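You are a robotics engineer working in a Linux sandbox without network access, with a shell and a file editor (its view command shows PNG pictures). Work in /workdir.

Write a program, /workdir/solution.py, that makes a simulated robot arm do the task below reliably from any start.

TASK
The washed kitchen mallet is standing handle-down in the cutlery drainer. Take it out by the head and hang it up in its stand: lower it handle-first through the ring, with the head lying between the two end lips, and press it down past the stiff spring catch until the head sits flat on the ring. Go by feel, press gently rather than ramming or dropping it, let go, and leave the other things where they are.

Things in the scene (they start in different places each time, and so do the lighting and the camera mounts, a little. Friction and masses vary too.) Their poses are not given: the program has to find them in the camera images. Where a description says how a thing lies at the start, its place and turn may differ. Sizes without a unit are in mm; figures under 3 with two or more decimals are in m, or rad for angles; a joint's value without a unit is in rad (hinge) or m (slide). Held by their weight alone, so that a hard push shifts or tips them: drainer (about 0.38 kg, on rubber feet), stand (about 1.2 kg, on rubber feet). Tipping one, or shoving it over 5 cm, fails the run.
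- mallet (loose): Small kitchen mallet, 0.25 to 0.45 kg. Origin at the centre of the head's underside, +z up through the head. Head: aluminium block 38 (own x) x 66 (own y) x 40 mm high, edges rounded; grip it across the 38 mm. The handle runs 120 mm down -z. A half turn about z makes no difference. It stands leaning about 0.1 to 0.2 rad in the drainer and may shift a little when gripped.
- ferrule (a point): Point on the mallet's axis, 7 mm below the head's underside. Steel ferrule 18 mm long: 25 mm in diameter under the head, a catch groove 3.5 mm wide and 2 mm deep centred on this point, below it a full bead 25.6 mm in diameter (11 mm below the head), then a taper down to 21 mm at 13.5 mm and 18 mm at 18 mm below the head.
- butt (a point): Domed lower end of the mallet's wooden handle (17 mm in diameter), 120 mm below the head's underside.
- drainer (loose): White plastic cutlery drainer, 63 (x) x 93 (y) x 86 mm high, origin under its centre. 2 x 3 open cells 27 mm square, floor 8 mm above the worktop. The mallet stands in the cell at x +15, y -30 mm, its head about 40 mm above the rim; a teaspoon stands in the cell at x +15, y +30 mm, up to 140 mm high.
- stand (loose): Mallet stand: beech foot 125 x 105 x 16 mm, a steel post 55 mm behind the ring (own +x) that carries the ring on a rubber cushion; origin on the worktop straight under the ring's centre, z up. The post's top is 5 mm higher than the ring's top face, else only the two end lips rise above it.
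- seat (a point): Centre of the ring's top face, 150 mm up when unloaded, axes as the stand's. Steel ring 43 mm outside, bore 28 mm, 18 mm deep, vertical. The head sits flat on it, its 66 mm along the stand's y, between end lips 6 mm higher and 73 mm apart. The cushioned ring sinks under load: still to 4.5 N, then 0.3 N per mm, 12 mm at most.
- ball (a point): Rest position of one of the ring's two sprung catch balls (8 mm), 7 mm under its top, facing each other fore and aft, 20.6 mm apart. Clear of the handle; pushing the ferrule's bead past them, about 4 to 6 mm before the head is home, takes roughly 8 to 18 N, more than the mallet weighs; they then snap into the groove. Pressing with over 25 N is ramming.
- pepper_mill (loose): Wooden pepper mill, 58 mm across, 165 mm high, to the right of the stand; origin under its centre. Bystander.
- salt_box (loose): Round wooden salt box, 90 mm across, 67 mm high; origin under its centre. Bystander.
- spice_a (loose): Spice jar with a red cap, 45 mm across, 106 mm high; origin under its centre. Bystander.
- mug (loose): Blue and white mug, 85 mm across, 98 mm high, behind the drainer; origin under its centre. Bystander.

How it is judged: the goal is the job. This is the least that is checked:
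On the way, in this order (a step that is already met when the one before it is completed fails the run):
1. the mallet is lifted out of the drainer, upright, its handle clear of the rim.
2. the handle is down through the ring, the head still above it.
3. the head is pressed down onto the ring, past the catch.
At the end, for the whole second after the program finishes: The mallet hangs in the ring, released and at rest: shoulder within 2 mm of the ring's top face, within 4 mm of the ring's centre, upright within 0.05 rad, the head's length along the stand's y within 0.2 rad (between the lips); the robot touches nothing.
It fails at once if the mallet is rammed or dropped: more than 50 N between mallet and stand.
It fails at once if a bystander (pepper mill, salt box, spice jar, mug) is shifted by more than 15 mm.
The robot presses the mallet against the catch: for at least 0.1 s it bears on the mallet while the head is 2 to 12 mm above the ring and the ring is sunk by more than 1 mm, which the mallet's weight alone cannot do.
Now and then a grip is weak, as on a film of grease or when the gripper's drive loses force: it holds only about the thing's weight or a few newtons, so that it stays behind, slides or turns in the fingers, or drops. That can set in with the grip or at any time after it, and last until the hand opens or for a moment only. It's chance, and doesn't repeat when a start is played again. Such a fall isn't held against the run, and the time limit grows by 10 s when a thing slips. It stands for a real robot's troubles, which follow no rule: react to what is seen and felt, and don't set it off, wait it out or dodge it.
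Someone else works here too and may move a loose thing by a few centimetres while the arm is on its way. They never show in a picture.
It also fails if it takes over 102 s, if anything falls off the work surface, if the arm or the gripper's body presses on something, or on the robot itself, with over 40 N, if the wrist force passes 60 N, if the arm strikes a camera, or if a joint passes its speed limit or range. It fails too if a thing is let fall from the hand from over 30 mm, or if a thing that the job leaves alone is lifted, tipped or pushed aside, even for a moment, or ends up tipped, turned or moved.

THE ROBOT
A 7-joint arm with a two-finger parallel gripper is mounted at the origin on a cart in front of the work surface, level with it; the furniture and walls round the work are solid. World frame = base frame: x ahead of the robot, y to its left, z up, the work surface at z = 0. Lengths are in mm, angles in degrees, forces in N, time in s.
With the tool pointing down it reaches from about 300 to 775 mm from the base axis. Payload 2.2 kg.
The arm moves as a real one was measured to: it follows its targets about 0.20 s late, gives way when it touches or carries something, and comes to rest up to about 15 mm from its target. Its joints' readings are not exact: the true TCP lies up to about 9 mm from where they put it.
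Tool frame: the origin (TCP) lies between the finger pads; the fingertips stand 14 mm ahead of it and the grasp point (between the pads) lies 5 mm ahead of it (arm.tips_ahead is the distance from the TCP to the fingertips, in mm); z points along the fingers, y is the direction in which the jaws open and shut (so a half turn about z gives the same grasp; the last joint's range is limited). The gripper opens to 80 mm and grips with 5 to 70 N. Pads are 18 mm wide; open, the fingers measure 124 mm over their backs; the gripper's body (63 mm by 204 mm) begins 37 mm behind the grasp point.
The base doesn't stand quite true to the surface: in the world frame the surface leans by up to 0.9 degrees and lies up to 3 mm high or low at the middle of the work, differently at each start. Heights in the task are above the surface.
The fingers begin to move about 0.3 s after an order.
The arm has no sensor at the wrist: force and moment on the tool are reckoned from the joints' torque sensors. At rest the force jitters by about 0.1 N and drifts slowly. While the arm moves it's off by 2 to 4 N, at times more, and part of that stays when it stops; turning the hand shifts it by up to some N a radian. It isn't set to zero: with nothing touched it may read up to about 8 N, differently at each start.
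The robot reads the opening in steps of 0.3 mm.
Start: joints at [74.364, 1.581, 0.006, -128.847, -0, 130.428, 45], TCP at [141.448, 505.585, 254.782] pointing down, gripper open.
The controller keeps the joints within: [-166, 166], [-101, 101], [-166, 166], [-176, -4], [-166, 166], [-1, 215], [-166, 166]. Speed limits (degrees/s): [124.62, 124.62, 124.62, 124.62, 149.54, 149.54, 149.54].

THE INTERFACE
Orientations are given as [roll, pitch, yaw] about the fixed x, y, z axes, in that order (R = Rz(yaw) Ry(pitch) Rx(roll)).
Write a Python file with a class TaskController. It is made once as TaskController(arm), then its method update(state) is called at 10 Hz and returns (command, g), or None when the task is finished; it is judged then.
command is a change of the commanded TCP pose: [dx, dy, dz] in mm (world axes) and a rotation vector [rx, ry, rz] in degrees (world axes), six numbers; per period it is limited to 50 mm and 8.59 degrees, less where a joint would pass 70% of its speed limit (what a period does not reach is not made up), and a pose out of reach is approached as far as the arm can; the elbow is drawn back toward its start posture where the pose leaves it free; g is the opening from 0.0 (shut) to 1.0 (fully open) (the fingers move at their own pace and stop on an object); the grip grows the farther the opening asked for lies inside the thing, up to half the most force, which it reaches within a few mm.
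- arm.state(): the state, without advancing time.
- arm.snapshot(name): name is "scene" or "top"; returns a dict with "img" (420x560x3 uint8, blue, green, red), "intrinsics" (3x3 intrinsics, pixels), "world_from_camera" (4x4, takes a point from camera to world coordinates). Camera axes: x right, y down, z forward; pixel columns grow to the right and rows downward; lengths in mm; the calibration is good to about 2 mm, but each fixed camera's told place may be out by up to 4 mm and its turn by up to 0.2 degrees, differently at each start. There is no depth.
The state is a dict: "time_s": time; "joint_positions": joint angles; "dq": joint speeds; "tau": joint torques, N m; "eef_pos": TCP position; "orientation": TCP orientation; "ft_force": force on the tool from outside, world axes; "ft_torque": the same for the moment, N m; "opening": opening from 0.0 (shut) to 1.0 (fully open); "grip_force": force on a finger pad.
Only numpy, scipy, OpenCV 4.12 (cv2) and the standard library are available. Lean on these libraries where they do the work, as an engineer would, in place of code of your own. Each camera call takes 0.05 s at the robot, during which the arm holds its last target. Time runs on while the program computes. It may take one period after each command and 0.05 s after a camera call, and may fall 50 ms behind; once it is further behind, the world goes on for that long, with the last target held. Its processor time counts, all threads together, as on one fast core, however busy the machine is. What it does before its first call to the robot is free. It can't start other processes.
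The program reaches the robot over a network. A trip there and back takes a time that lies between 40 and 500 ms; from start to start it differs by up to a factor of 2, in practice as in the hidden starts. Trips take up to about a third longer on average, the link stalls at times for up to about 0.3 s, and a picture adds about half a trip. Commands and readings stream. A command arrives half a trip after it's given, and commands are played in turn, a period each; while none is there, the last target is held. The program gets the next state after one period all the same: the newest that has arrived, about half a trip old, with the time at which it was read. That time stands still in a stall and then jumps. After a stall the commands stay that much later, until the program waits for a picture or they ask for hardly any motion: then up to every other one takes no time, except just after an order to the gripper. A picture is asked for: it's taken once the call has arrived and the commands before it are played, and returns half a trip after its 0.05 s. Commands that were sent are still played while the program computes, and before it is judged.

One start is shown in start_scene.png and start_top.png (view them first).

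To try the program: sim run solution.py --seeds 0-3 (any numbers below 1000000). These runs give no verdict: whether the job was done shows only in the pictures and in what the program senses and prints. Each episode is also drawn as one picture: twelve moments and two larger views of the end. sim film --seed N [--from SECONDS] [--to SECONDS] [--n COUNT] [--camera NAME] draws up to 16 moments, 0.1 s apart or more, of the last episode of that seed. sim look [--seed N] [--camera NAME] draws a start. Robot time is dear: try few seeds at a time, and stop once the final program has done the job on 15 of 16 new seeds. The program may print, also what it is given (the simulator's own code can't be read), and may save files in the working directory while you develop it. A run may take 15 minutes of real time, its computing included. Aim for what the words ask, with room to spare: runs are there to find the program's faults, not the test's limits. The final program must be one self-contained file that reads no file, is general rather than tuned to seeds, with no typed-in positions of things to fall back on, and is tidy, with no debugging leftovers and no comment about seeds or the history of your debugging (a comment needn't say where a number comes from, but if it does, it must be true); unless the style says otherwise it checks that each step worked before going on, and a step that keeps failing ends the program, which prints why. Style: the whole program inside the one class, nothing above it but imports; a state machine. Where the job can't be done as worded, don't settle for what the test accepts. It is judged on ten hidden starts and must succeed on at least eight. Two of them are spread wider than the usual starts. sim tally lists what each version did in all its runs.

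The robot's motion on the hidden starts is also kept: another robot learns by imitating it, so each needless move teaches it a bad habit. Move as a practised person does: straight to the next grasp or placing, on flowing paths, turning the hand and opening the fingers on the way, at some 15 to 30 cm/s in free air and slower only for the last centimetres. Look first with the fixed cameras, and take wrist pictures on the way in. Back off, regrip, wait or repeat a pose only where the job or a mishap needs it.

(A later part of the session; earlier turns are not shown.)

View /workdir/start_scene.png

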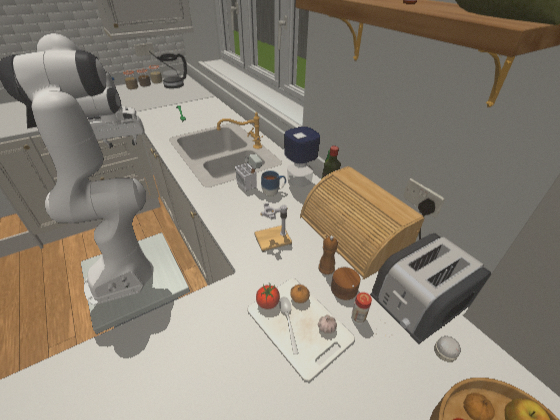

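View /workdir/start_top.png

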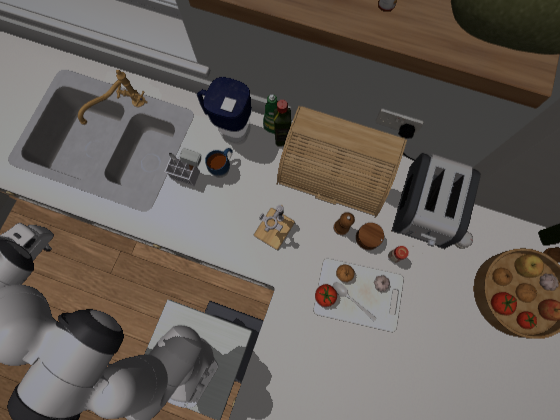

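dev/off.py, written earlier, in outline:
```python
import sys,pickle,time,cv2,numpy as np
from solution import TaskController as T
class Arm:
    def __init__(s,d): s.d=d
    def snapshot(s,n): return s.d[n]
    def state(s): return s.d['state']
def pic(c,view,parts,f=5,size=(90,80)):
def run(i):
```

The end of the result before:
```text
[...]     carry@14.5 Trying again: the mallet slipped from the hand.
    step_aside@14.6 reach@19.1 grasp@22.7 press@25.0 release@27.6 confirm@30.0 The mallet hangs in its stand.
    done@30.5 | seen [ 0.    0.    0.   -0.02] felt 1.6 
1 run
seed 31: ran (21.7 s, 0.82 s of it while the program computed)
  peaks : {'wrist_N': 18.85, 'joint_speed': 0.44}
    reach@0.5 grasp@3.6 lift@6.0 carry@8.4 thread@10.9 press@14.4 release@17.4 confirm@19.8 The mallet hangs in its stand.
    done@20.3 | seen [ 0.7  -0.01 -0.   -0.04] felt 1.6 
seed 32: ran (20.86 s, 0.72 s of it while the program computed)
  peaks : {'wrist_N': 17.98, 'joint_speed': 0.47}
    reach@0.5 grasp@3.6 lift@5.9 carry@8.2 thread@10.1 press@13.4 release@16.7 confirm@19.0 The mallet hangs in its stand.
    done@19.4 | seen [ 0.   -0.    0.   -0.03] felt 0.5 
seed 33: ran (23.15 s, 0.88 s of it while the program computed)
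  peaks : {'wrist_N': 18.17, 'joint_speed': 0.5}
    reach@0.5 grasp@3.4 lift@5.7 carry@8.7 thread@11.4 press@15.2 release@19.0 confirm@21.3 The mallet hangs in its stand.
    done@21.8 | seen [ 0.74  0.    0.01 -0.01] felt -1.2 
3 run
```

```bash
cd /workdir/dev && cat tr.py; python3 tr.py 29 24.7 28 2; echo; python3 tr.py 29 32.5 37 2; echo; python3 tr.py 29 41.5 46 2; echo; python3 tr.py 33 15 20 2
```

View /workdir/pics/film_trial_29.png

```text
from off import *
r=run(sys.argv[1]); t0,t1=float(sys.argv[2]),float(sys.argv[3]); n=int(sys.argv[4]) if len(sys.argv)>4 else 1
np.set_printoptions(precision=1)
c=T(None)
for l in r['log'][::n]:
    st=l['st']
    if t0<=st['time_s']<=t1:
        c.reading=st; e=c.difference(l['goal'],c.tcp()); e[3:]*=57.3
        print('%.1f %-7s'%(st['time_s'],l['state']),st['eef_pos'],'e',e,'off',l['off'],'F',st['ft_force'],'%.0f %.0f'%(st['opening']*80,st['grip_force']),'trim',l['trim'][:3])
24.8 press   [ 528.7 -124.4  201.8] e [ 0.3  0.6 -6.   0.3 -0.3 -0.1] off [ -1.   -1.4 -98.2] F [-3.8  3.2 -4.3] 38 35 trim [0.  0.2 0. ]
25.0 press   [ 528.7 -124.4  201.8] e [  0.3   0.6 -11.2   0.3  -0.3  -0.1] off [ -1.   -1.4 -98.2] F [-3.6  3.1 -4.4] 38 35 trim [0.  0.2 0. ]
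25.2 press   [ 528.7 -124.4  201.4] e [  0.3   0.6 -16.    0.3  -0.2  -0.1] off [ -0.9  -1.3 -98.7] F [-3.6  3.1 -4.4] 38 35 trim [0.  0.2 0. ]
25.4 press   [ 528.9 -124.7  199.6] e [  0.1   0.8 -19.1   0.3  -0.1  -0.1] off [  -0.3   -1.6 -100.5] F [-4.8  3.8 -1.1] 39 2 trim [0.  0.2 0. ]
25.6 press   [ 529.1 -124.3  198.9] e [ -0.1   0.4 -22.9   0.3   0.1  -0.1] off [   0.3   -1.2 -101.1] F [-4.8  3.6  0.2] 39 2 trim [0.  0.2 0. ]
25.8 press   [ 529.  -124.2  196.4] e [  0.    0.4 -24.4   0.3   0.2  -0.1] off [   0.5   -1.2 -103.6] F [-4.4  3.4  2.4] 39 2 trim [0.  0.2 0. ]
25.9 press   [ 529.  -124.2  194.3] e [  0.    0.3 -25.8   0.3   0.3  -0.1] off [   0.7   -1.2 -105.8] F [-5.1  4.2  3.4] 39 2 trim [0.  0.2 0. ]
26.2 press   [ 529.1 -124.1  190.8] e [ -0.    0.3 -25.6   0.3   0.3  -0.1] off [   0.9   -1.1 -109.2] F [-5.1  3.3  4.4] 39 2 trim [0.  0.2 0. ]
26.4 press   [ 529.2 -124.   187.7] e [ -0.2   0.2 -25.3   0.3   0.4  -0.2] off [   1.3   -1.  -112.3] F [-5.2  4.1  4.8] 39 2 trim [0.  0.2 0. ]
26.6 press   [ 527.  -124.5  181.8] e [  1.6   0.7 -22.9   0.2   0.1  -0.1] off [  -1.7   -1.3 -118.2] F [-5.6  3.7  2.1] 39 1 trim [0.  0.2 0. ]
26.8 press   [ 527.1 -124.6  178.2] e [  1.5   0.8 -22.9   0.2   0.1  -0. ] off [  -1.7   -1.3 -121.8] F [-6.5  3.1  3.1] 39 2 trim [0.  0.2 0. ]
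27.0 press   [ 527.  -124.7  176.1] e [  1.4   0.8 -24.3   0.2   0.1  -0. ] off [  -1.7   -1.4 -123.9] F [-6.2  4.   3.2] 39 2 trim [0.  0.2 0. ]
27.2 press   [ 527.1 -124.6  173. ] e [  1.3   0.7 -24.9   0.2   0.2  -0. ] off [  -1.5   -1.2 -127. ] F [-6.1  2.9  2.4] 39 1 trim [0.  0.2 0. ]
27.4 press   [ 527.1 -124.5  168.4] e [  1.2   0.7 -24.5   0.2   0.2  -0.1] off [  -1.5   -1.2 -131.6] F [-6.1  3.5  0.9] 39 1 trim [0.  0.2 0. ]
27.6 press   [ 527.1 -124.5  164.5] e [  1.    0.7 -24.3   0.2   0.2  -0.1] off [  -1.5   -1.1 -135.5] F [-6.7  3.1  3.1] 39 1 trim [0.  0.2 0. ]
27.8 regrip  [ 527.1 -124.5  161.5] e [  1.    0.6 -18.6   0.2   0.2  -0.1] off [  -1.5   -1.1 -138.6] F [-6.2  3.4  4.1] 39 2 trim [0.  0.2 0. ]
28.0 regrip  [ 527.1 -124.5  158.7] e [ 1.   0.7 -4.   0.2  0.2 -0.1] off [  -1.4   -1.1 -141.3] F [-6.2  4.3  4.5] 39 2 trim [0.  0.2 0. ]

32.5 grasp   [ 529.  -119.2  178. ] e [ 0.1 -0.4  1.3 -0.1 -0.2  0.3] off [  -3.1    5.4 -122. ] F [-1.6  3.8  0.4] 55 0 trim [ 0.   0.8 -0.2]
32.7 grasp   [ 528.7 -118.8  177.6] e [ 0.4 -0.8  1.7 -0.1 -0.2  0.2] off [  -3.4    5.8 -122.3] F [-7.5  4.7  2.5] 38 3 trim [0.  0.7 0.1]
33.0 press   [ 528.1 -118.7  177. ] e [ 1.  -0.9 -1.2 -0.1 -0.2  0.2] off [  -1.8   -0.3 -117.4] F [-3.   3.8  2.3] 38 35 trim [0.  0.7 0.1]
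33.2 press   [ 528.1 -118.7  177. ] e [ 1.  -0.9 -4.7 -0.1 -0.2  0.2] off [  -1.8   -0.3 -117.4] F [-3.1  3.9  2.2] 38 35 trim [0.  0.7 0.1]
33.3 press   [ 528.3 -118.7  177.4] e [ 0.9 -0.9 -8.7 -0.1 -0.2  0.2] off [  -1.5   -0.4 -117. ] F [-5.3  4.3  1.3] 38 35 trim [0.  0.7 0.1]
33.6 press   [ 528.3 -118.7  178.1] e [  0.7  -0.9 -13.2  -0.1  -0.1   0.2] off [  -1.3   -0.4 -116.3] F [-5.3  4.2  0.9] 38 35 trim [0.  0.7 0.1]
33.7 press   [ 528.3 -118.7  178. ] e [  0.7  -0.9 -17.   -0.1  -0.1   0.2] off [  -1.3   -0.4 -116.3] F [-4.8  4.2  0.7] 38 35 trim [0.  0.7 0.1]
33.9 press   [ 528.1 -118.7  177.3] e [  0.9  -0.9 -20.   -0.    0.    0.2] off [  -1.1   -0.5 -117. ] F [-4.6  4.   1.4] 38 35 trim [0.  0.7 0.1]
34.1 press   [ 527.9 -118.7  176.1] e [  1.1  -0.9 -22.2   0.    0.3   0.2] off [  -0.6   -0.6 -118.3] F [-4.4  4.1  1.8] 38 35 trim [0.  0.7 0.1]
34.3 press   [ 527.9 -118.7  173.5] e [  1.1  -0.9 -23.3   0.    0.4   0.2] off [  -0.4   -0.7 -120.9] F [-5.5  4.8  1.8] 38 35 trim [0.  0.7 0.1]
34.5 press   [ 527.9 -118.7  170.8] e [  0.8  -0.9 -24.    0.1   0.4   0.2] off [  -0.3   -0.7 -123.5] F [-6.8  3.8  2.8] 38 35 trim [0.  0.7 0.1]
34.7 press   [ 527.9 -118.7  168.5] e [  0.4  -0.8 -24.7   0.1   0.5   0.2] off [  -0.2   -0.8 -125.8] F [-7.2  4.9  3.9] 38 35 trim [0.  0.7 0.1]
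35.0 press   [ 527.9 -118.8  166.7] e [ -0.3  -0.8 -25.3   0.1   0.5   0.2] off [   0.    -0.9 -127.7] F [-9.5  4.8  7.7] 38 35 trim [0.  0.7 0.1]
35.1 press   [ 527.9 -118.8  166.6] e [ -1.3  -0.7 -26.7   0.1   0.6   0.2] off [   0.    -0.8 -127.8] F [-10.2   4.9  10.2] 38 35 trim [0.  0.7 0.1]
35.4 press   [ 527.9 -118.7  166.5] e [ -2.6  -0.7 -27.2   0.1   0.6   0.2] off [   0.1   -0.8 -127.9] F [-11.5   5.3  13.4] 38 35 trim [0.  0.7 0.1]
35.5 release [ 527.8 -118.8  166.5] e [ -2.7  -0.6 -27.    0.1   0.7   0.2] off [   0.2   -0.9 -127.9] F [-11.3   5.8  14.6] 38 35 trim [0.  0.7 0.1]
35.7 release [ 527.7 -118.7  166.4] e [ -2.6  -0.6 -20.4   0.1   0.8   0.2] off [   0.6   -0.9 -127.9] F [-11.    5.1  14.7] 38 35 trim [0.  0.7 0.1]
36.0 release [ 527.6 -118.7  166.4] e [-2.5 -0.6 -7.2  0.2  1.   0.2] off [   1.   -1. -128.] F [-10.1   4.5  14. ] 38 35 trim [0.  0.7 0.1]
36.2 release [ 527.6 -118.7  166.5] e [-2.5 -0.6  3.6  0.2  1.1  0.2] off [   1.1   -1.  -127.9] F [-9.   4.3 10.9] 38 35 trim [0.  0.7 0.1]
36.4 release [ 527.5 -118.7  166.6] e [-2.4 -0.6  5.8  0.2  1.1  0.2] off [   1.    -1.  -127.7] F [-6.   3.3  4.2] 38 35 trim [0.  0.7 0.1]
36.6 release [ 527.4 -118.7  169.9] e [-2.3 -0.6  2.6  0.1  1.   0.2] off [   0.7   -1.  -124.5] F [-4.2  2.7  1. ] 38 35 trim [0.  0.7 0.1]
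36.8 release [ 527.4 -118.6  177.9] e [-2.2 -0.7 -5.5  0.1  0.9  0.2] off [   0.3   -0.8 -116.4] F [-3.   4.   2.2] 38 35 trim [0.  0.7 0.1]
37.0 release [ 527.1 -118.5  179.1] e [-2.  -0.8 -6.6  0.1  0.8  0.2] off [  -0.1   -0.6 -115.3] F [-1.8  3.9 -0.2] 38 35 trim [0.  0.7 0.1]

41.6 grasp   [ 530.7 -120.3  179. ] e [-1.6  1.2  0.5  0.  -0.1  0.1] off [   1.    -4.  -115.3] F [-3.5  3.  -0.6] 58 0 trim [ 0.3  0.1 -0.4]
41.8 grasp   [ 530.2 -120.1  178.6] e [-1.1  1.   1.   0.  -0.2  0.1] off [   0.4   -3.8 -115.8] F [-9.3  4.6  2.4] 40 3 trim [-0.   0.3 -0.3]
42.0 press   [ 528.5 -119.7  177. ] e [ 0.4  0.6  0.2  0.  -0.3  0.1] off [  -1.5   -1.6 -117.1] F [-6.7  2.5  2. ] 38 35 trim [0.  0.4 0. ]
42.2 press   [ 528.5 -119.7  177.2] e [-0.2  0.6 -4.9  0.  -0.3  0.1] off [  -1.5   -1.6 -117. ] F [-7.1  2.8  1.7] 38 35 trim [0.  0.4 0. ]
42.4 press   [ 528.5 -119.7  177.7] e [ -0.6   0.6 -10.3   0.   -0.3   0.1] off [  -1.4   -1.6 -116.5] F [-6.5  2.2  1.4] 38 35 trim [0.  0.4 0. ]
42.6 press   [ 528.5 -119.7  178.8] e [ -1.4   0.6 -16.5   0.   -0.2   0.1] off [  -1.    -1.7 -115.3] F [-8.4  3.3  0.4] 38 35 trim [0.  0.4 0. ]
42.8 press   [ 528.4 -119.6  178.4] e [ -1.9   0.5 -21.1   0.1  -0.    0.1] off [  -0.9   -1.7 -115.7] F [-7.2  2.1  2.5] 38 35 trim [0.  0.4 0. ]
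43.0 press   [ 528.1 -119.6  177.3] e [ -2.2   0.4 -24.4   0.1   0.2   0.1] off [  -0.4   -1.7 -116.8] F [-6.4  1.3  3.6] 38 35 trim [0.  0.4 0. ]
43.2 press   [ 527.9 -119.5  175.7] e [ -2.1   0.1 -27.1   0.2   0.6   0.1] off [   0.1   -1.8 -118.4] F [-5.5  0.9  3.3] 38 35 trim [0.  0.4 0. ]
43.4 press   [ 527.7 -119.5  172.8] e [ -2.3  -0.  -28.7   0.2   0.7   0.1] off [   0.5   -2.  -121.3] F [-6.4  2.1  3.3] 38 35 trim [0.  0.4 0. ]
43.6 press   [ 527.7 -119.5  169. ] e [ -2.6  -0.1 -29.1   0.3   0.9   0. ] off [   0.8   -2.1 -125.1] F [-6.5  0.6  4.3] 38 35 trim [0.  0.4 0. ]
43.8 press   [ 527.7 -119.6  167.6] e [ -2.6  -0.2 -30.6   0.3   0.9   0. ] off [   1.    -2.2 -126.5] F [-8.4  1.6 10.1] 38 35 trim [0.  0.4 0. ]
43.9 press   [ 527.7 -119.6  167.5] e [ -2.6  -0.2 -32.6   0.3   1.    0. ] off [   1.1   -2.2 -126.6] F [-9.5  1.8 12.4] 38 35 trim [0.  0.4 0. ]
44.2 press   [ 527.7 -119.6  167.4] e [ -2.6  -0.2 -33.4   0.3   1.1   0. ] off [   1.2   -2.2 -126.7] F [-11.5   2.3  16.9] 38 35 trim [0.  0.4 0. ]
44.4 press   [ 527.6 -119.6  167.3] e [ -2.5  -0.2 -33.7   0.3   1.2   0. ] off [   1.5   -2.3 -126.8] F [-11.8   2.6  18.4] 38 35 trim [0.  0.4 0. ]
44.6 release [ 527.6 -119.6  167.3] e [ -2.5  -0.2 -31.    0.3   1.2   0. ] off [   1.6   -2.3 -126.8] F [-12.1   2.8  19.4] 38 35 trim [0.  0.4 0. ]
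44.8 release [ 527.6 -119.6  167.3] e [ -2.5  -0.2 -18.2   0.4   1.3   0. ] off [   1.8   -2.4 -126.8] F [-12.1   2.6  19.7] 38 35 trim [0.  0.4 0. ]
45.0 release [ 527.6 -119.6  167.3] e [-2.5 -0.2 -1.8  0.4  1.3  0. ] off [   1.8   -2.4 -126.7] F [-11.1   2.3  17.8] 38 35 trim [0.  0.4 0. ]
45.2 release [ 527.5 -119.6  167.5] e [-2.4 -0.2  5.5  0.4  1.3  0. ] off [   1.8   -2.4 -126.6] F [-8.3  1.7 11. ] 38 35 trim [0.  0.4 0. ]
45.4 release [ 527.5 -119.6  168.9] e [-2.4 -0.2  4.4  0.3  1.2  0. ] off [   0.3   -2.1 -114. ] F [-4.7  2.3  2.7] 38 35 trim [0.  0.4 0. ]

15.3 press   [ 492.1 -165.1  203.7] e [-0.5 -0.1 -8.3  0.  -0.1 -0. ] off [  0.2   0.1 -95.9] F [-0.4  1.5  2.6] 38 35 trim [-1.2  0.9  0.5]
15.5 press   [ 492.2 -165.2  203.7] e [ -0.5   0.  -13.6   0.   -0.1  -0. ] off [  0.3  -0.  -95.8] F [-0.3  1.1  2.6] 38 35 trim [-1.2  0.9  0.5]
15.7 press   [ 492.1 -165.1  202.2] e [ -0.4  -0.1 -17.3   0.   -0.   -0. ] off [  0.3   0.  -97.3] F [-0.8  0.5  3.1] 38 35 trim [-1.2  0.9  0.5]
15.9 press   [ 491.8 -165.   197.4] e [ -0.2  -0.2 -17.6   0.1  -0.   -0. ] off [   0.1    0.  -102.1] F [-1.3  1.2  2.2] 38 35 trim [-1.2  0.9  0.5]
16.1 press   [ 492.6 -166.   193.3] e [ -1.    0.8 -18.6   0.2   0.2   0. ] off [   1.5   -1.3 -106.2] F [0.1 0.2 3.9] 38 35 trim [-1.2  0.9  0.5]
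16.3 press   [ 493.6 -166.1  189.6] e [ -1.9   0.9 -19.3   0.2   0.3  -0. ] off [   2.8   -1.4 -109.9] F [ 0.1 -0.3  7.2] 38 35 trim [-1.2  0.9  0.5]
16.5 press   [ 493.5 -166.1  188.7] e [ -1.9   0.9 -22.3   0.2   0.4  -0. ] off [   2.9   -1.4 -110.9] F [-0.7 -0.6  7.2] 38 35 trim [-1.2  0.9  0.5]
16.7 press   [ 493.5 -166.1  186.7] e [ -1.8   0.9 -24.3   0.2   0.5  -0. ] off [   3.1   -1.5 -112.8] F [-0.8  0.2  7.5] 38 35 trim [-1.2  0.9  0.5]
16.9 press   [ 493.5 -166.2  182.9] e [ -1.9   1.  -24.4   0.2   0.6  -0. ] off [   3.2   -1.6 -116.7] F [-1.4  0.2  7.9] 38 35 trim [-1.2  0.9  0.5]
17.1 press   [ 493.5 -166.2  180.4] e [ -1.9   1.  -25.7   0.2   0.6  -0. ] off [   3.3   -1.6 -119.2] F [-1.2  0.7  7.6] 38 35 trim [-1.2  0.9  0.5]
17.3 press   [ 493.4 -166.2  177.8] e [ -2.1   1.  -26.9   0.3   0.7  -0. ] off [   3.4   -1.7 -121.7] F [-2.3 -0.   8.6] 38 35 trim [-1.2  0.9  0.5]
17.5 press   [ 493.3 -166.5  173.5] e [ -2.    1.3 -26.    0.3   0.7   0. ] off [   3.3   -1.9 -126. ] F [-1.5  0.7  8.6] 38 35 trim [-1.2  0.9  0.5]
17.7 press   [ 493.4 -166.5  169.8] e [ -2.4   1.3 -25.7   0.3   0.6   0. ] off [   3.3   -1.9 -129.7] F [-2.  1.  9.] 38 35 trim [-1.2  0.9  0.5]
17.9 press   [ 493.4 -166.5  168.7] e [ -2.7   1.3 -27.1   0.2   0.6   0. ] off [   3.4   -1.9 -130.8] F [-2.6  1.3 12.6] 38 35 trim [-1.2  0.9  0.5]
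18.1 press   [ 493.4 -166.4  167.3] e [ -2.9   1.2 -28.5   0.3   0.8   0. ] off [   3.7   -1.9 -132.2] F [-1.7  0.2 11.4] 38 35 trim [-1.2  0.9  0.5]
18.3 press   [ 493.4 -166.4  166.4] e [ -3.6   1.2 -28.3   0.3   0.8   0. ] off [   3.9   -1.9 -133.1] F [-3.3  0.1 16.6] 38 35 trim [-1.2  0.9  0.5]
18.5 press   [ 493.4 -166.4  166.4] e [ -4.2   1.2 -29.5   0.2   0.8   0. ] off [   3.9   -1.8 -133.2] F [-3.8  0.2 17.9] 38 35 trim [-1.2  0.9  0.5]
18.7 press   [ 493.4 -166.5  166.3] e [ -4.9   1.3 -30.2   0.2   0.9   0.1] off [   4.    -1.8 -133.2] F [-4.4  0.4 19.3] 38 35 trim [-1.2  0.9  0.5]
18.9 press   [ 493.4 -166.5  166.3] e [ -5.8   1.3 -30.5   0.2   0.9   0.1] off [   4.1   -1.8 -133.2] F [-4.7  0.7 20.6] 38 35 trim [-1.2  0.9  0.5]
19.1 release [ 493.4 -166.5  166.3] e [ -5.8   1.3 -28.    0.2   0.9   0.1] off [   4.1   -1.8 -133.2] F [-4.9  0.7 21.4] 38 35 trim [-1.2  0.9  0.5]
19.3 release [ 493.3 -166.5  166.3] e [ -5.7   1.3 -16.1   0.2   1.    0.1] off [   4.3   -1.8 -133.2] F [-4.4  0.8 21. ] 38 35 trim [-1.2  0.9  0.5]
19.5 release [ 493.3 -166.5  166.4] e [-5.6  1.3 -1.4  0.2  1.1  0.1] off [   4.3   -1.8 -133.1] F [-2.9  0.6 17.8] 38 35 trim [-1.2  0.9  0.5]
19.7 release [ 493.2 -166.4  166.6] e [-5.5  1.3  5.4  0.2  1.   0.1] off [   4.2   -1.7 -132.9] F [ 0.1 -0.2  9.2] 38 35 trim [-1.2  0.9  0.5]
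19.9 release [ 493.1 -166.4  171.1] e [-5.4  1.2  1.2  0.1  1.   0.1] off [   4.    -1.5 -128.5] F [ 0.9 -0.2  6.2] 38 35 trim [-1.2  0.9  0.5]
```

```text
The path /workdir/pics/film_trial_29.png does not exist. Please provide a valid path.
```

```bash
cd /workdir/dev && python3 tr.py 29 5.6 8 1; echo; python3 tr.py 30 10.9 15 2;echo; python3 tr.py 30 24.6 28 2; ls -t ../pics | head
```

```text
5.6 grasp   [577.9 171.5 155.4] e [-1.1 -2.4  0.2 -0.7 -0.4  0.1] off [0. 0. 0.] F [-3.4  3.9 -2.2] 80 0 trim [ 0.  -0.3  0.5]
5.7 grasp   [578.1 171.2 155.1] e [-1.3 -2.1  0.5 -0.7 -0.4 -0.1] off [0. 0. 0.] F [-4.1  3.9 -1.3] 80 0 trim [-0.1 -0.5  0.5]
5.8 grasp   [578.3 170.9 154.9] e [-1.5 -1.8  0.7 -0.6 -0.3 -0.3] off [0. 0. 0.] F [-4.5  4.1 -1.5] 80 0 trim [-0.3 -0.7  0.6]
5.9 grasp   [578.5 170.7 154.8] e [-1.7 -1.6  0.8 -0.5 -0.3 -0.5] off [0. 0. 0.] F [-4.1  4.7 -1.1] 80 0 trim [-0.4 -0.8  0.7]
6.0 grasp   [578.6 170.5 154.7] e [-1.8 -1.4  0.9 -0.4 -0.2 -0.7] off [0. 0. 0.] F [-3.9  4.8 -1.2] 78 0 trim [-0.6 -1.   0.7]
6.1 grasp   [578.8 170.1 154.5] e [-2.  -1.   1.1 -0.3 -0.1 -1. ] off [0. 0. 0.] F [-4.   4.5 -0.5] 67 0 trim [-0.8 -1.1  0.9]
6.2 grasp   [579.  169.7 154.3] e [-2.2 -0.7  1.3 -0.  -0.  -1.2] off [0. 0. 0.] F [-3.9  4.  -0.5] 55 0 trim [-1.  -1.2  1. ]
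6.3 grasp   [579.2 169.6 154.2] e [-2.4 -0.5  1.4  0.2  0.  -1.1] off [0. 0. 0.] F [-2.7  4.7  0.4] 45 0 trim [-1.3 -1.2  1.1]
6.4 grasp   [579.9 169.9 154.4] e [-3.1 -0.9  1.2  0.3  0.2 -0.9] off [0. 0. 0.] F [-4.5  4.6  0.3] 38 35 trim [-1.6 -1.3  1.2]
6.5 lift    [579.9 170.  154.4] e [-3.1 -0.9  1.8  0.4  0.2 -0.8] off [  32.6  312.1 -142.8] F [-5.1  4.6  0.3] 38 35 trim [-1.9 -1.4  1.4]
6.6 lift    [579.9 170.1 154.4] e [-3.3 -1.2  6.4  0.2 -0.2 -1.1] off [  32.6  312.1 -142.9] F [-4.6  4.  -0.5] 38 35 trim [-2.2 -1.5  1.4]
6.7 lift    [579.9 170.2 154.4] e [-4.2 -1.1 17.  -0.5 -1.  -2.3] off [  32.7  312.1 -142.8] F [-4.3  3.5 -0.2] 38 35 trim [-2.5 -1.6  1.4]
6.8 lift    [580.2 170.2 154.5] e [-6.6 -0.2 33.7 -1.7 -2.3 -4.5] off [  33.1  312.3 -142.8] F [-3.2  3.6 -0.8] 38 34 trim [-2.6 -1.7  1.4]
6.9 lift    [580.4 170.2 154.5] e [-10.3   2.1  54.3  -3.2  -3.8  -7.1] off [  33.4  312.6 -142.7] F [-4.   3.1 -1.3] 38 33 trim [-2.5 -1.7  1.4]
7.0 lift    [580.5 170.3 155.1] e [-14.4   4.9  74.9  -4.8  -5.4  -9.9] off [  33.7  313.1 -142.1] F [-4.   3.2 -4.2] 38 33 trim [-2.3 -1.6  1.4]
7.1 lift    [580.8 170.1 157.1] e [-18.7   8.6  93.8  -6.2  -6.9 -12.5] off [  34.4  312.7 -140.2] F [-4.7  3.3 -4.6] 38 33 trim [-2.2 -1.5  1.4]
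7.2 lift    [580.9 169.9 160.7] e [-20.1   9.9 110.9  -6.3  -7.1 -12.9] off [  35.4  311.7 -136.7] F [-4.9  2.1 -5.4] 38 33 trim [-2.  -1.4  1.4]
7.3 lift    [581.3 169.4 169.1] e [-20.4  10.3 122.7  -5.6  -6.4 -11.6] off [  37.7  309.9 -128.7] F [-4.6  4.1 -5.3] 37 33 trim [-1.9 -1.3  1.4]
7.4 step_aside [581.8 169.8 186.5] e [-20.9   9.9 121.6  -4.4  -5.   -9.1] off [  42.4  307.8 -112. ] F [-4.4  3.9 -3.3] 29 0 trim [-1.7 -1.2  1.4]
7.5 step_aside [582.2 171.8 201.2] e [-21.3   7.9 106.9  -3.6  -3.8  -7.5] off [ 46.4 308.1 -97.7] F [-3.1  2.7 -0.6] 16 0 trim [-1.6 -1.1  1.4]
7.6 step_aside [579.9 178.3 234.8] e [-19.    1.4  73.2  -1.9  -0.9  -4. ] off [ 52.1 310.9 -64.6] F [-4.2  3.9 -0.4] 1 0 trim [-1.5 -1.   1.4]
7.7 step_aside [575.4 182.3 253.3] e [-14.5  -2.6  54.7  -1.1  -0.   -2.4] off [ 49.9 312.8 -46.1] F [-3.8  3.1 -1.1] 1 0 trim [-1.5 -1.   1.4]
7.8 step_aside [566.4 185.8 283.7] e [-5.5 -6.1 24.4 -0.5  0.3 -0.9] off [ 41.8 314.6 -15.8] F [-4.3  3.6 -2.4] 1 0 trim [-1.8 -1.3  1.4]
7.9 step_aside [563.2 184.8 302.2] e [-2.3 -5.   5.9 -0.4  0.4 -0.5] off [ 38.9 313.4   2.7] F [-3.8  3.8 -0.5] 1 0 trim [-2.  -1.7  1.4]

11.3 thread  [ 498.4 -193.4  325.2] e [ 2.8  0.3 -4.3  1.  -0.3 -0.3] off [-2.8  0.7 25.8] F [ 0.5 -4.1 -0.6] 38 35 trim [ 0.8 -0.1  1.5]
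11.5 thread  [ 498.4 -193.1  325.2] e [  2.7  -1.  -10.2   0.8  -0.2  -0.3] off [-2.7  1.  25.8] F [ 0.5 -4.3 -0.4] 38 35 trim [1.4 0.  1.5]
11.7 thread  [ 498.8 -192.4  325.2] e [  2.3  -2.8 -15.6   0.1   0.2   0.1] off [-1.8  3.  25.8] F [-0.6 -4.  -0. ] 38 35 trim [ 1.9 -0.1  1.5]
11.9 thread  [ 499.5 -193.1  323.7] e [  1.6  -2.4 -19.3  -0.2   0.4   0.3] off [-0.7  3.  24.3] F [-0.6 -3.7 -0.6] 38 35 trim [ 2.2 -0.2  1.5]
12.1 thread  [ 501.1 -194.8  317.9] e [ -0.   -0.8 -19.5  -0.2   0.3   0.3] off [ 0.7  1.3 18.5] F [-0.3 -4.3  0.1] 38 35 trim [ 2.3 -0.3  1.5]
12.3 thread  [ 502.5 -196.   312.6] e [ -1.4   0.5 -20.2  -0.1   0.1   0.3] off [ 1.7 -0.2 13.2] F [ 0.6 -4.3  1.1] 38 35 trim [ 2.1 -0.3  1.5]
12.5 thread  [ 503.4 -196.6  308. ] e [ -2.3   1.  -21.6  -0.    0.1   0.3] off [ 2.4 -0.9  8.6] F [-0.5 -4.4  1. ] 38 35 trim [ 1.7 -0.1  1.5]
12.7 thread  [ 503.6 -196.8  301.5] e [ -2.5   1.2 -21.1   0.   -0.    0.2] off [ 2.5 -1.2  2.1] F [-0.4 -3.6  1.1] 38 35 trim [1.2 0.1 1.5]
12.9 thread  [ 503.5 -196.7  295.7] e [ -2.4   1.2 -21.3   0.   -0.1   0.2] off [ 2.2 -1.2 -3.7] F [-0.1 -3.2  1.8] 38 35 trim [0.8 0.3 1.5]
13.1 thread  [ 502.5 -196.6  289.7] e [ -1.4   1.  -21.3  -0.   -0.2   0.1] off [ 0.9 -1.  -9.7] F [-0.2 -3.1  1. ] 38 35 trim [0.4 0.5 1.5]
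13.3 thread  [ 501.4 -196.6  283.8] e [ -0.4   1.1 -23.5   0.   -0.2   0.1] off [ -0.2  -1.1 -15.6] F [-0.5 -3.9  1.1] 38 35 trim [0.4 0.7 1.5]
13.5 thread  [ 501.5 -196.2  277.5] e [ -0.4   0.6 -35.    0.   -0.1   0. ] off [  0.   -0.7 -21.9] F [ 0.5 -3.   4. ] 39 0 trim [0.3 0.8 1.5]
13.7 thread  [ 503.4 -196.3  276.6] e [-0.   0.   0.6  0.   0.   0. ] off [ -0.4  -7.  -22.8] F [ 0.5 -3.   4.7] 41 0 trim [0.1 0.9 1.5]
13.9 thread  [ 503.3 -196.   268.9] e [-0.1 -0.3 20.6  0.   0.2 -0. ] off [ -0.   -6.8 -30.5] F [ 0.2 -2.6  5. ] 41 0 trim [-0.1  1.   1.5]
14.1 thread  [ 502.5 -195.6  251.3] e [ 0.3 -0.7 59.2 -0.   0.  -0. ] off [ -1.3  -6.2 -48.1] F [-0.6 -3.7  1.4] 41 0 trim [-0.1  0.9  1.5]
14.3 thread  [ 506.5 -195.7  271.8] e [-4.  -0.6 51.  -0.2  0.2 -0.2] off [  3.2  -6.1 -27.6] F [ 1.4 -4.5  3.6] 41 0 trim [-0.2  0.9  1.5]
14.5 carry   [ 507.2 -195.4  304.2] e [-4.6 -0.6 19.2 -0.2  0.8 -0.2] off [ 5.5 -5.5  4.8] F [ 0.5 -2.1  6.4] 41 0 trim [-0.9  0.8  1.5]
14.7 step_aside [ 505.8 -195.   325.6] e [-2.5  0.7 -2.2 -0.3  1.1 -0.2] off [ 4.3 -4.7 26.2] F [ 0.4 -2.   5.4] 21 0 trim [-1.5  0.6  1.5]
14.9 step_aside [ 505.  -194.7  333.2] e [-1.7  0.5 -9.8 -0.4  1.1 -0.2] off [ 3.6 -4.3 33.8] F [ 0.5 -3.1  4.2] 3 0 trim [-1.9  0.5  1.3]

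24.7 grasp   [ 504.3 -196.7  181.4] e [-2.1  0.2  1.6 -0.1 -0.   0.1] off [  -2.8   -3.3 -117.8] F [-0.4 -3.   4.7] 49 0 trim [ 0.2 -0.   0.4]
24.9 grasp   [ 502.4 -197.2  180.2] e [-0.1  0.7  2.8 -0.3 -0.1  0.2] off [  -5.    -3.4 -119. ] F [ 0.5 -2.6  5.7] 38 35 trim [0.  0.1 0.8]
25.1 press   [ 502.4 -197.3  180.7] e [-0.1  0.7 -1.6 -0.4 -0.1  0.3] off [   0.6    3.3 -119.7] F [-0.6 -3.   6.1] 38 35 trim [0.  0.1 0.8]
25.3 press   [ 502.3 -197.2  181.6] e [-0.1  0.7 -6.4 -0.5  0.1  0.3] off [   0.9    3.6 -118.9] F [-0.7 -3.5  5.9] 38 35 trim [0.  0.1 0.8]
25.5 press   [ 502.3 -197.3  182.8] e [ -0.    0.7 -11.8  -0.5   0.2   0.4] off [   1.2    3.7 -117.7] F [-0.9 -3.   4. ] 38 35 trim [0.  0.1 0.8]
25.7 press   [ 502.3 -197.3  182.7] e [ -0.    0.7 -15.7  -0.6   0.2   0.4] off [   1.3    3.9 -117.8] F [-1.7 -2.8  5.7] 38 35 trim [0.  0.1 0.8]
25.9 press   [ 502.2 -197.3  181.9] e [  0.1   0.7 -18.9  -0.6   0.4   0.4] off [   1.6    4.  -118.5] F [-1.7 -2.2  5.9] 38 35 trim [0.  0.1 0.8]
26.1 press   [ 501.9 -197.2  180.8] e [  0.4   0.7 -21.7  -0.6   0.6   0.4] off [   1.9    3.9 -119.6] F [-2.2 -3.2  6.3] 38 35 trim [0.  0.1 0.8]
26.3 press   [ 501.8 -197.2  178.6] e [  0.5   0.6 -23.1  -0.5   0.9   0.5] off [   2.4    3.8 -121.8] F [-1.8 -4.   7.4] 38 35 trim [0.  0.1 0.8]
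26.5 press   [ 501.8 -197.2  176.1] e [  0.5   0.7 -24.   -0.5   0.9   0.5] off [   2.5    3.8 -124.3] F [-2.1 -3.2  7.9] 38 35 trim [0.  0.1 0.8]
26.7 press   [ 501.8 -197.2  173.5] e [  0.4   0.7 -24.7  -0.5   1.    0.5] off [   2.7    3.7 -126.9] F [-2.  -3.3  8.4] 38 35 trim [0.  0.1 0.8]
26.9 press   [ 501.8 -197.2  170.9] e [  0.3   0.7 -24.9  -0.5   1.    0.5] off [   2.9    3.8 -129.5] F [-3.2 -3.7 10.3] 38 35 trim [0.  0.1 0.8]
27.1 press   [ 501.9 -197.2  170.2] e [ -0.6   0.7 -25.4  -0.6   1.1   0.5] off [   3.     3.8 -130.2] F [-5.8 -2.2 15. ] 38 35 trim [0.  0.1 0.8]
27.3 press   [ 501.9 -197.3  170.1] e [ -1.6   0.9 -26.3  -0.6   1.1   0.6] off [   3.1    3.9 -130.3] F [-6.8 -2.  17.1] 38 35 trim [0.  0.1 0.8]
27.5 press   [ 501.9 -197.3  170. ] e [ -2.8   1.1 -26.6  -0.6   1.2   0.6] off [   3.3    3.9 -130.4] F [-7.5 -1.3 19. ] 38 35 trim [0.  0.1 0.8]
27.7 release [ 501.9 -197.3  170. ] e [ -2.8   1.1 -24.2  -0.7   1.2   0.6] off [   3.4    4.  -130.4] F [-7.9 -1.3 20.5] 38 35 trim [0.  0.1 0.8]
27.9 release [ 501.8 -197.3  170. ] e [ -2.7   1.1 -13.5  -0.7   1.4   0.6] off [   3.7    4.  -130.4] F [-7.5 -1.9 20.1] 38 35 trim [0.  0.1 0.8]
film_66_33.png
film_66_32.png
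film_66_31.png
film_63_30.png
film_62_29.png
film_61_25.png
film_60_28.png
film_59_27.png
film_58_25.png
film_57_26.png
```

```bash
cd /workdir && python3 -m pyflakes solution.py 2>&1 | head; python3 - <<'P'
import re
t=open('/workdir/solution.py').read()
for n in set(re.findall(r'def (\w+)',t))|set(re.findall(r'(?m)^    ([A-Z_]+) =',t))|set(re.findall(r'self\.(\w+) =',t)):
    if len(re.findall(r'\b%s\b'%n,t))<2: print('unused',n)
P
md5sum solution.py; sim run solution.py --seeds 100-103
```

```text
unused __init__
7d5cd2bb07284a4bc07f6224917ddad8  solution.py
seed 100: ran (23.62 s, 1.0 s of it while the program computed)
  peaks (forces smoothed over 0.04 s; joint_speed as a share of its limit): {'wrist_N': 18.73, 'joint_speed': 0.41}
  printed:
    The mallet hangs in its stand.
seed 101: ran (20.77 s, 0.94 s of it while the program computed)
  peaks (forces smoothed over 0.04 s; joint_speed as a share of its limit): {'wrist_N': 17.22, 'joint_speed': 0.33}
  printed:
    The mallet hangs in its stand.
seed 102: stopped at 3.73 s: the arm or the gripper's body pressed on something with over 40 N (gripper body/arm wrist3 on filter_jug_c9) (3.73 s, 0.33 s of it while the program computed)
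  peaks (forces smoothed over 0.04 s; joint_speed as a share of its limit): {'wrist_N': 36.55, 'joint_speed': 0.44}
seed 103: ran (23.94 s, 0.64 s of it while the program computed)
  peaks (forces smoothed over 0.04 s; joint_speed as a share of its limit): {'wrist_N': 22.23, 'joint_speed': 0.43}
  printed:
    The mallet hangs in its stand.
seed 100 drawn, picture: /workdir/pics/film_70_100.png
seed 101 drawn, picture: /workdir/pics/film_70_101.png
seed 102 drawn, picture: /workdir/pics/film_70_102.png
seed 103 drawn, picture: /workdir/pics/film_70_103.png
4 run
```

View /workdir/pics/film_70_102.png

```bash
cd /workdir && sim look --seed 102; sim look --seed 102 --camera top; sim look --seed 102 --camera scene; ls -t pics | head -4
```

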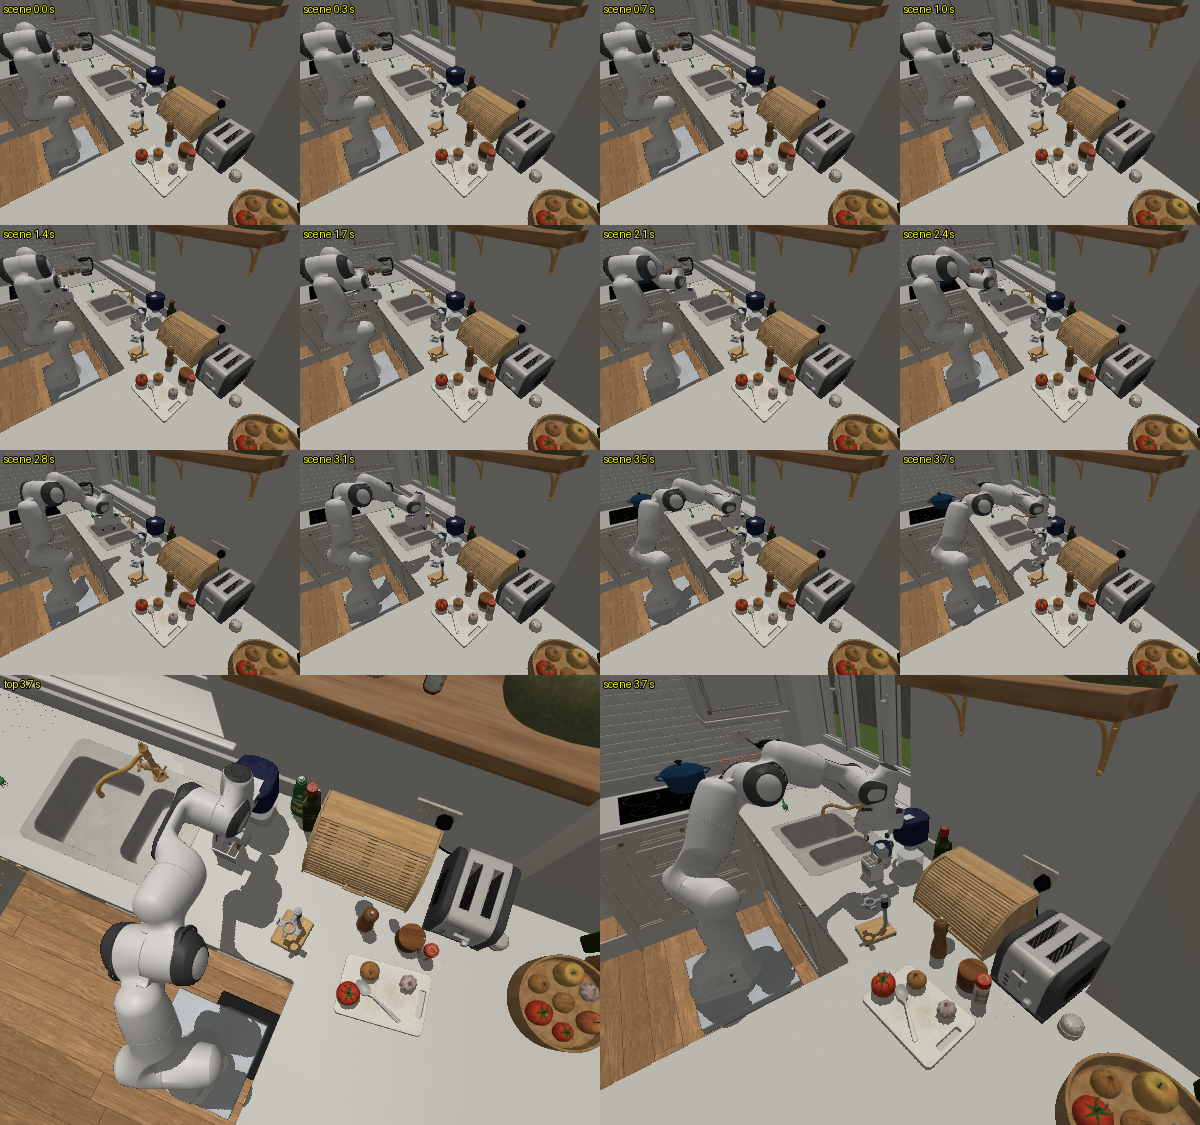

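```text
picture: /workdir/pics/look_3.png
picture: /workdir/pics/look_4.png
picture: /workdir/pics/look_5.png
look_5.png
look_4.png
look_3.png
film_70_103.png
```

```bash
cd /workdir/dev && cat grab.py; python3 - <<'P'
import cv2,pickle,numpy as np
for n in (3,4,5): print(cv2.imread(f'/workdir/pics/look_{n}.png').shape)
rows=[]
for cam,box in (('top',(40,160,180,340)),('scene',(100,230,220,380))):
    r=[]
    for i in (0,13,23):
        d=pickle.load(open(f'g{i}.pkl','rb'))[cam]['img']
        r.append(cv2.resize(d[box[0]:box[0]+130,box[2]:box[3]],None,fx=3.5,fy=3.5,interpolation=cv2.INTER_CUBIC))
    rows.append(np.hstack(r))
cv2.imwrite('z.png',np.vstack(rows))
P
```

View /workdir/dev/z.png

View /workdir/pics/look_3.png

```text
import numpy as np, pickle
class TaskController:
    def __init__(s, arm):
        d={n:arm.snapshot(n) for n in ("scene","top")}
        d['state']=arm.state()
        k=int(abs(d['top']['world_from_camera'][0,3])*1000)
        pickle.dump(d,open(f'/workdir/dev/h{k}.pkl','wb'))
        print('key',k,d['state']['time_s'])
    def update(s,st): return None
(420, 560, 3)
(420, 560, 3)
(420, 560, 3)
```

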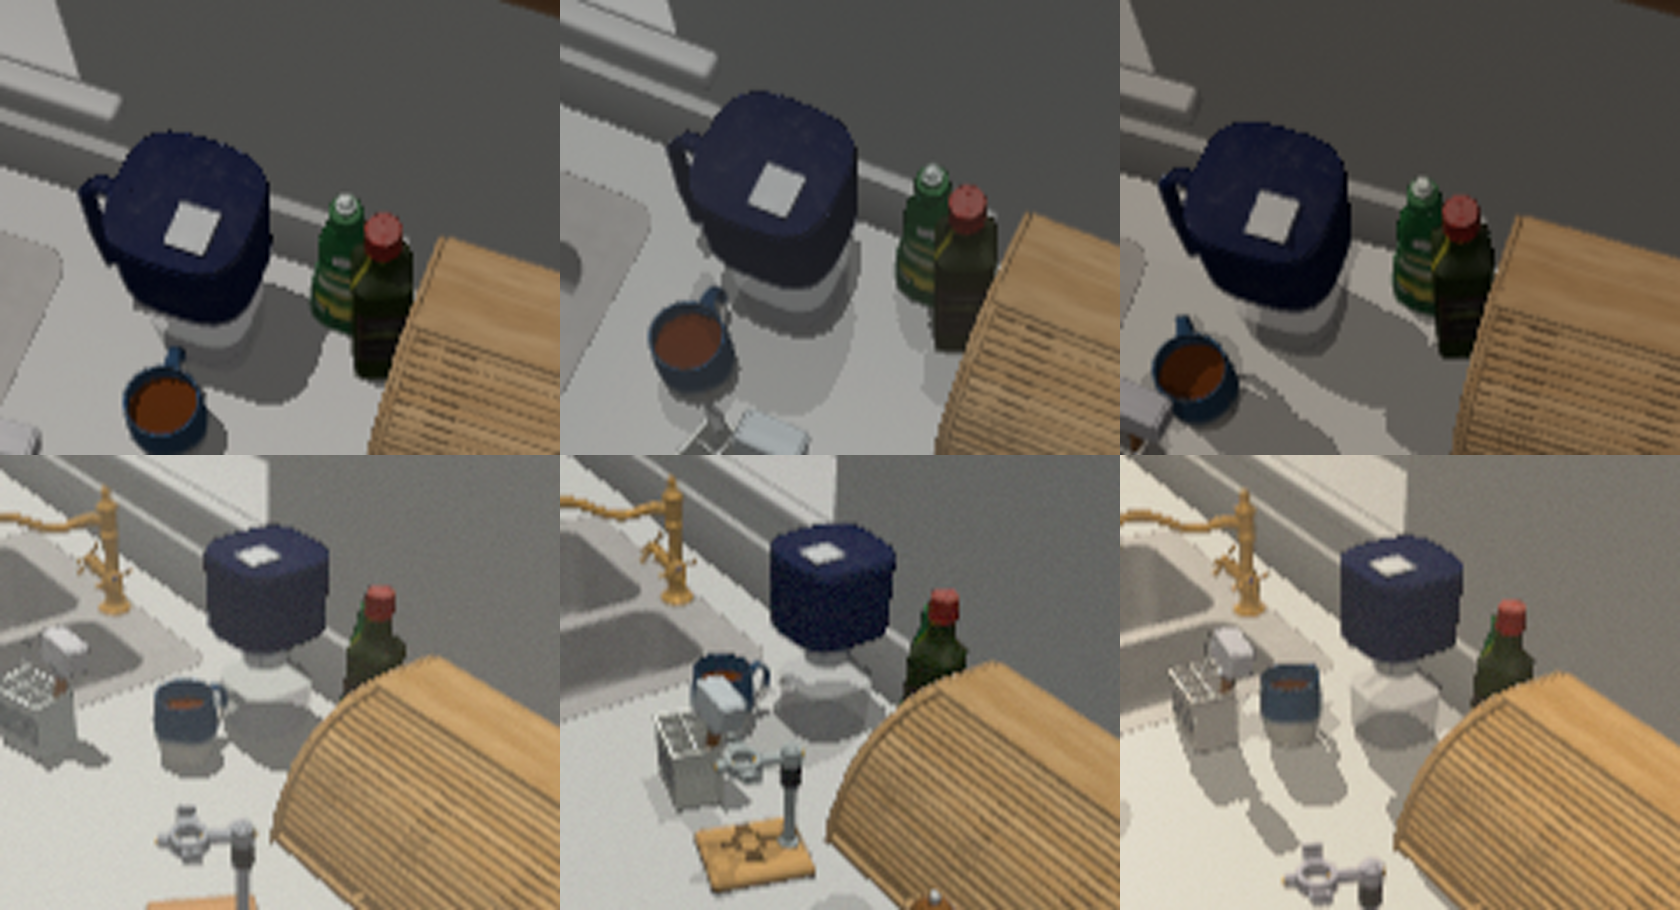

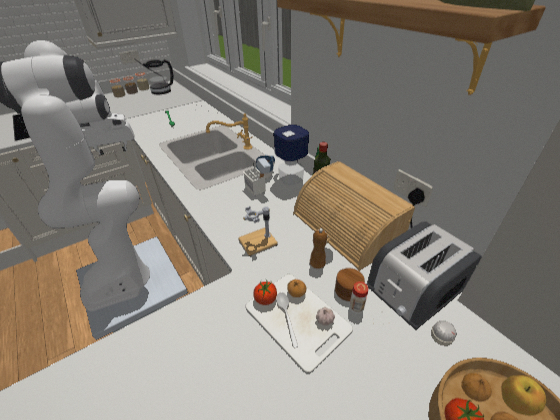

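```bash
cd /workdir && sim run dev/grab.py --seeds 102-102 | head -5; cd dev; mv h[0-9]*.pkl g102.pkl; python3 - <<'P'
from off import *
d=pickle.load(open('g0.pkl','rb')); c=T(Arm(d)); c.reading=d['state']; v=c.look('scene','top')
def px(cam,u,w):
    return (180+u/3.5-.5,40+w/3.5-.5) if cam=='top' else (220+u/3.5-.5,100+(w-455)/3.5-.5)
def tri(a,b):
    X=cv2.triangulatePoints(v['top']['matrix'],v['scene']['matrix'],np.array(px('top',*a)).reshape(2,1),np.array(px('scene',*b)).reshape(2,1)); return (X[:3]/X[3]).ravel()
print('label',tri((192,228),(258,555)),'cap',tri((383,225),(380,593)))
def onz(cam,p,z):
    M=v[cam]['matrix']; H=np.c_[M[:,0],M[:,1],M[:,2]*z+M[:,3]]; q=np.linalg.solve(H,[*px(cam,*p),1]); return q[:2]/q[2]
z=tri((192,228),(258,555))[2]
for p in [(105,230),(125,255),(170,272),(215,280),(245,255),(268,200),(240,155),(170,133),(125,160),(82,190)]: print(p,onz('top',p,z-8))
print('breadbox',tri((440,238),(437,657)), onz('scene',(272,838),20))
d=pickle.load(open('g102.pkl','rb')); c=T(Arm(d)); c.reading=d['state']; v=c.look('scene','top'); c.locate_stand(v); c.locate_drainer(v)
print(c.stand,c.drainer); print(c.mallet); 
for h in (0,55,100):
    g=c.grasp_pose(h); print(h,g[:3,3],[(g@[0,s*102,zz,1])[:3] for s in (1,-1) for zz in (-32,-100)])
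P
```

```text
seed 102: ran (1.87 s)
  peaks (forces smoothed over 0.04 s; joint_speed as a share of its limit): {'wrist_N': 0.03, 'joint_speed': 0.0}
  printed:
    key 245526 0.4917
1 run
label [803.8  141.37 274.27] cap [866.74 -20.22 268.27]
(105, 230) [779.93 218.66]
(125, 255) [762.29 191.48]
(170, 272) [759.94 146.17]
(215, 280) [766.06 104.53]
(245, 255) [798.85  87.91]
(268, 200) [859.    88.25]
(240, 155) [894.76 129.83]
(170, 133) [894.93 200.43]
(125, 160) [854.05 229.32]
(82, 190) [811.36 254.89]
breadbox [923.21 -62.41 182.17] [673.96 -67.05]
[ 455.33 -111.16   -0.79   -0.12] [645.21 202.78  -0.38  -0.06  -0.11  -0.4    0.16  -0.13  -0.03]
[[  0.98   0.1    0.15 670.11]
 [ -0.08   0.99  -0.14 160.31]
 [ -0.17   0.13   0.98 125.89]
 [  0.     0.     0.     1.  ]]
0 [674.85 155.86 156.2 ] [array([780.  , 143.06, 170.61]), array([790.39, 133.3 , 237.1 ]), array([579.48, 159.46, 204.36]), array([589.87, 149.7 , 270.85])]
55 [683.25 147.96 209.98] [array([788.4 , 135.16, 224.39]), array([798.8 , 125.4 , 290.88]), array([587.88, 151.56, 258.14]), array([598.28, 141.8 , 324.63])]
100 [690.13 141.5  253.98] [array([795.28, 128.7 , 268.39]), array([805.67, 118.93, 334.87]), array([594.76, 145.1 , 302.14]), array([605.15, 135.33, 368.63])]
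```

```bash
cd /workdir/dev; python3 - <<'P'
from off import *
d=pickle.load(open('g102.pkl','rb')); c=T(Arm(d)); c.reading=d['state']; v=c.look('scene','top')
cv2.imwrite('z.png',np.hstack([cv2.resize(d[n]['img'],None,fx=1.7,fy=1.7) for n in ('scene','top')]))
print(v['scene']['eye'],v['top']['eye'])
out=[]
for i in list(range(26))+[102]:
    s=pickle.load(open(f'g{i}.pkl','rb')); c=T(Arm(s)); c.reading=s['state']; v=c.look('scene','top'); p=[]
    for n in ('top','scene'):
        im=s[n]['img'].astype(float); u,w=c.project(v[n],np.array([820,150,250.])).astype(int)
        m=(im[...,0]>1.5*im[...,1])&(im[...,0]>1.5*im[...,2]); k=np.zeros_like(m); k[w-30:w+25,u-30:u+30]=1
        ys,xs=np.nonzero(m&k); p.append(np.array([[xs.mean()],[ys.mean()]]))
    X=cv2.triangulatePoints(v['top']['matrix'],v['scene']['matrix'],*p); out.append((X[:3]/X[3]).ravel())
out=np.array(out); print(out.mean(0),out.std(0),np.ptp(out,axis=0))
P
```

View /workdir/dev/z.png

```text
[  47.61 -914.72  873.76] [ 245.53 -257.97 1395.19]
[nan nan nan] [nan nan nan] [nan nan nan]
<stdin>:11: RuntimeWarning: Mean of empty slice.
numpy/_core/_methods.py:144: RuntimeWarning: invalid value encountered in scalar divide
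  ret = ret.dtype.type(ret / rcount)
```

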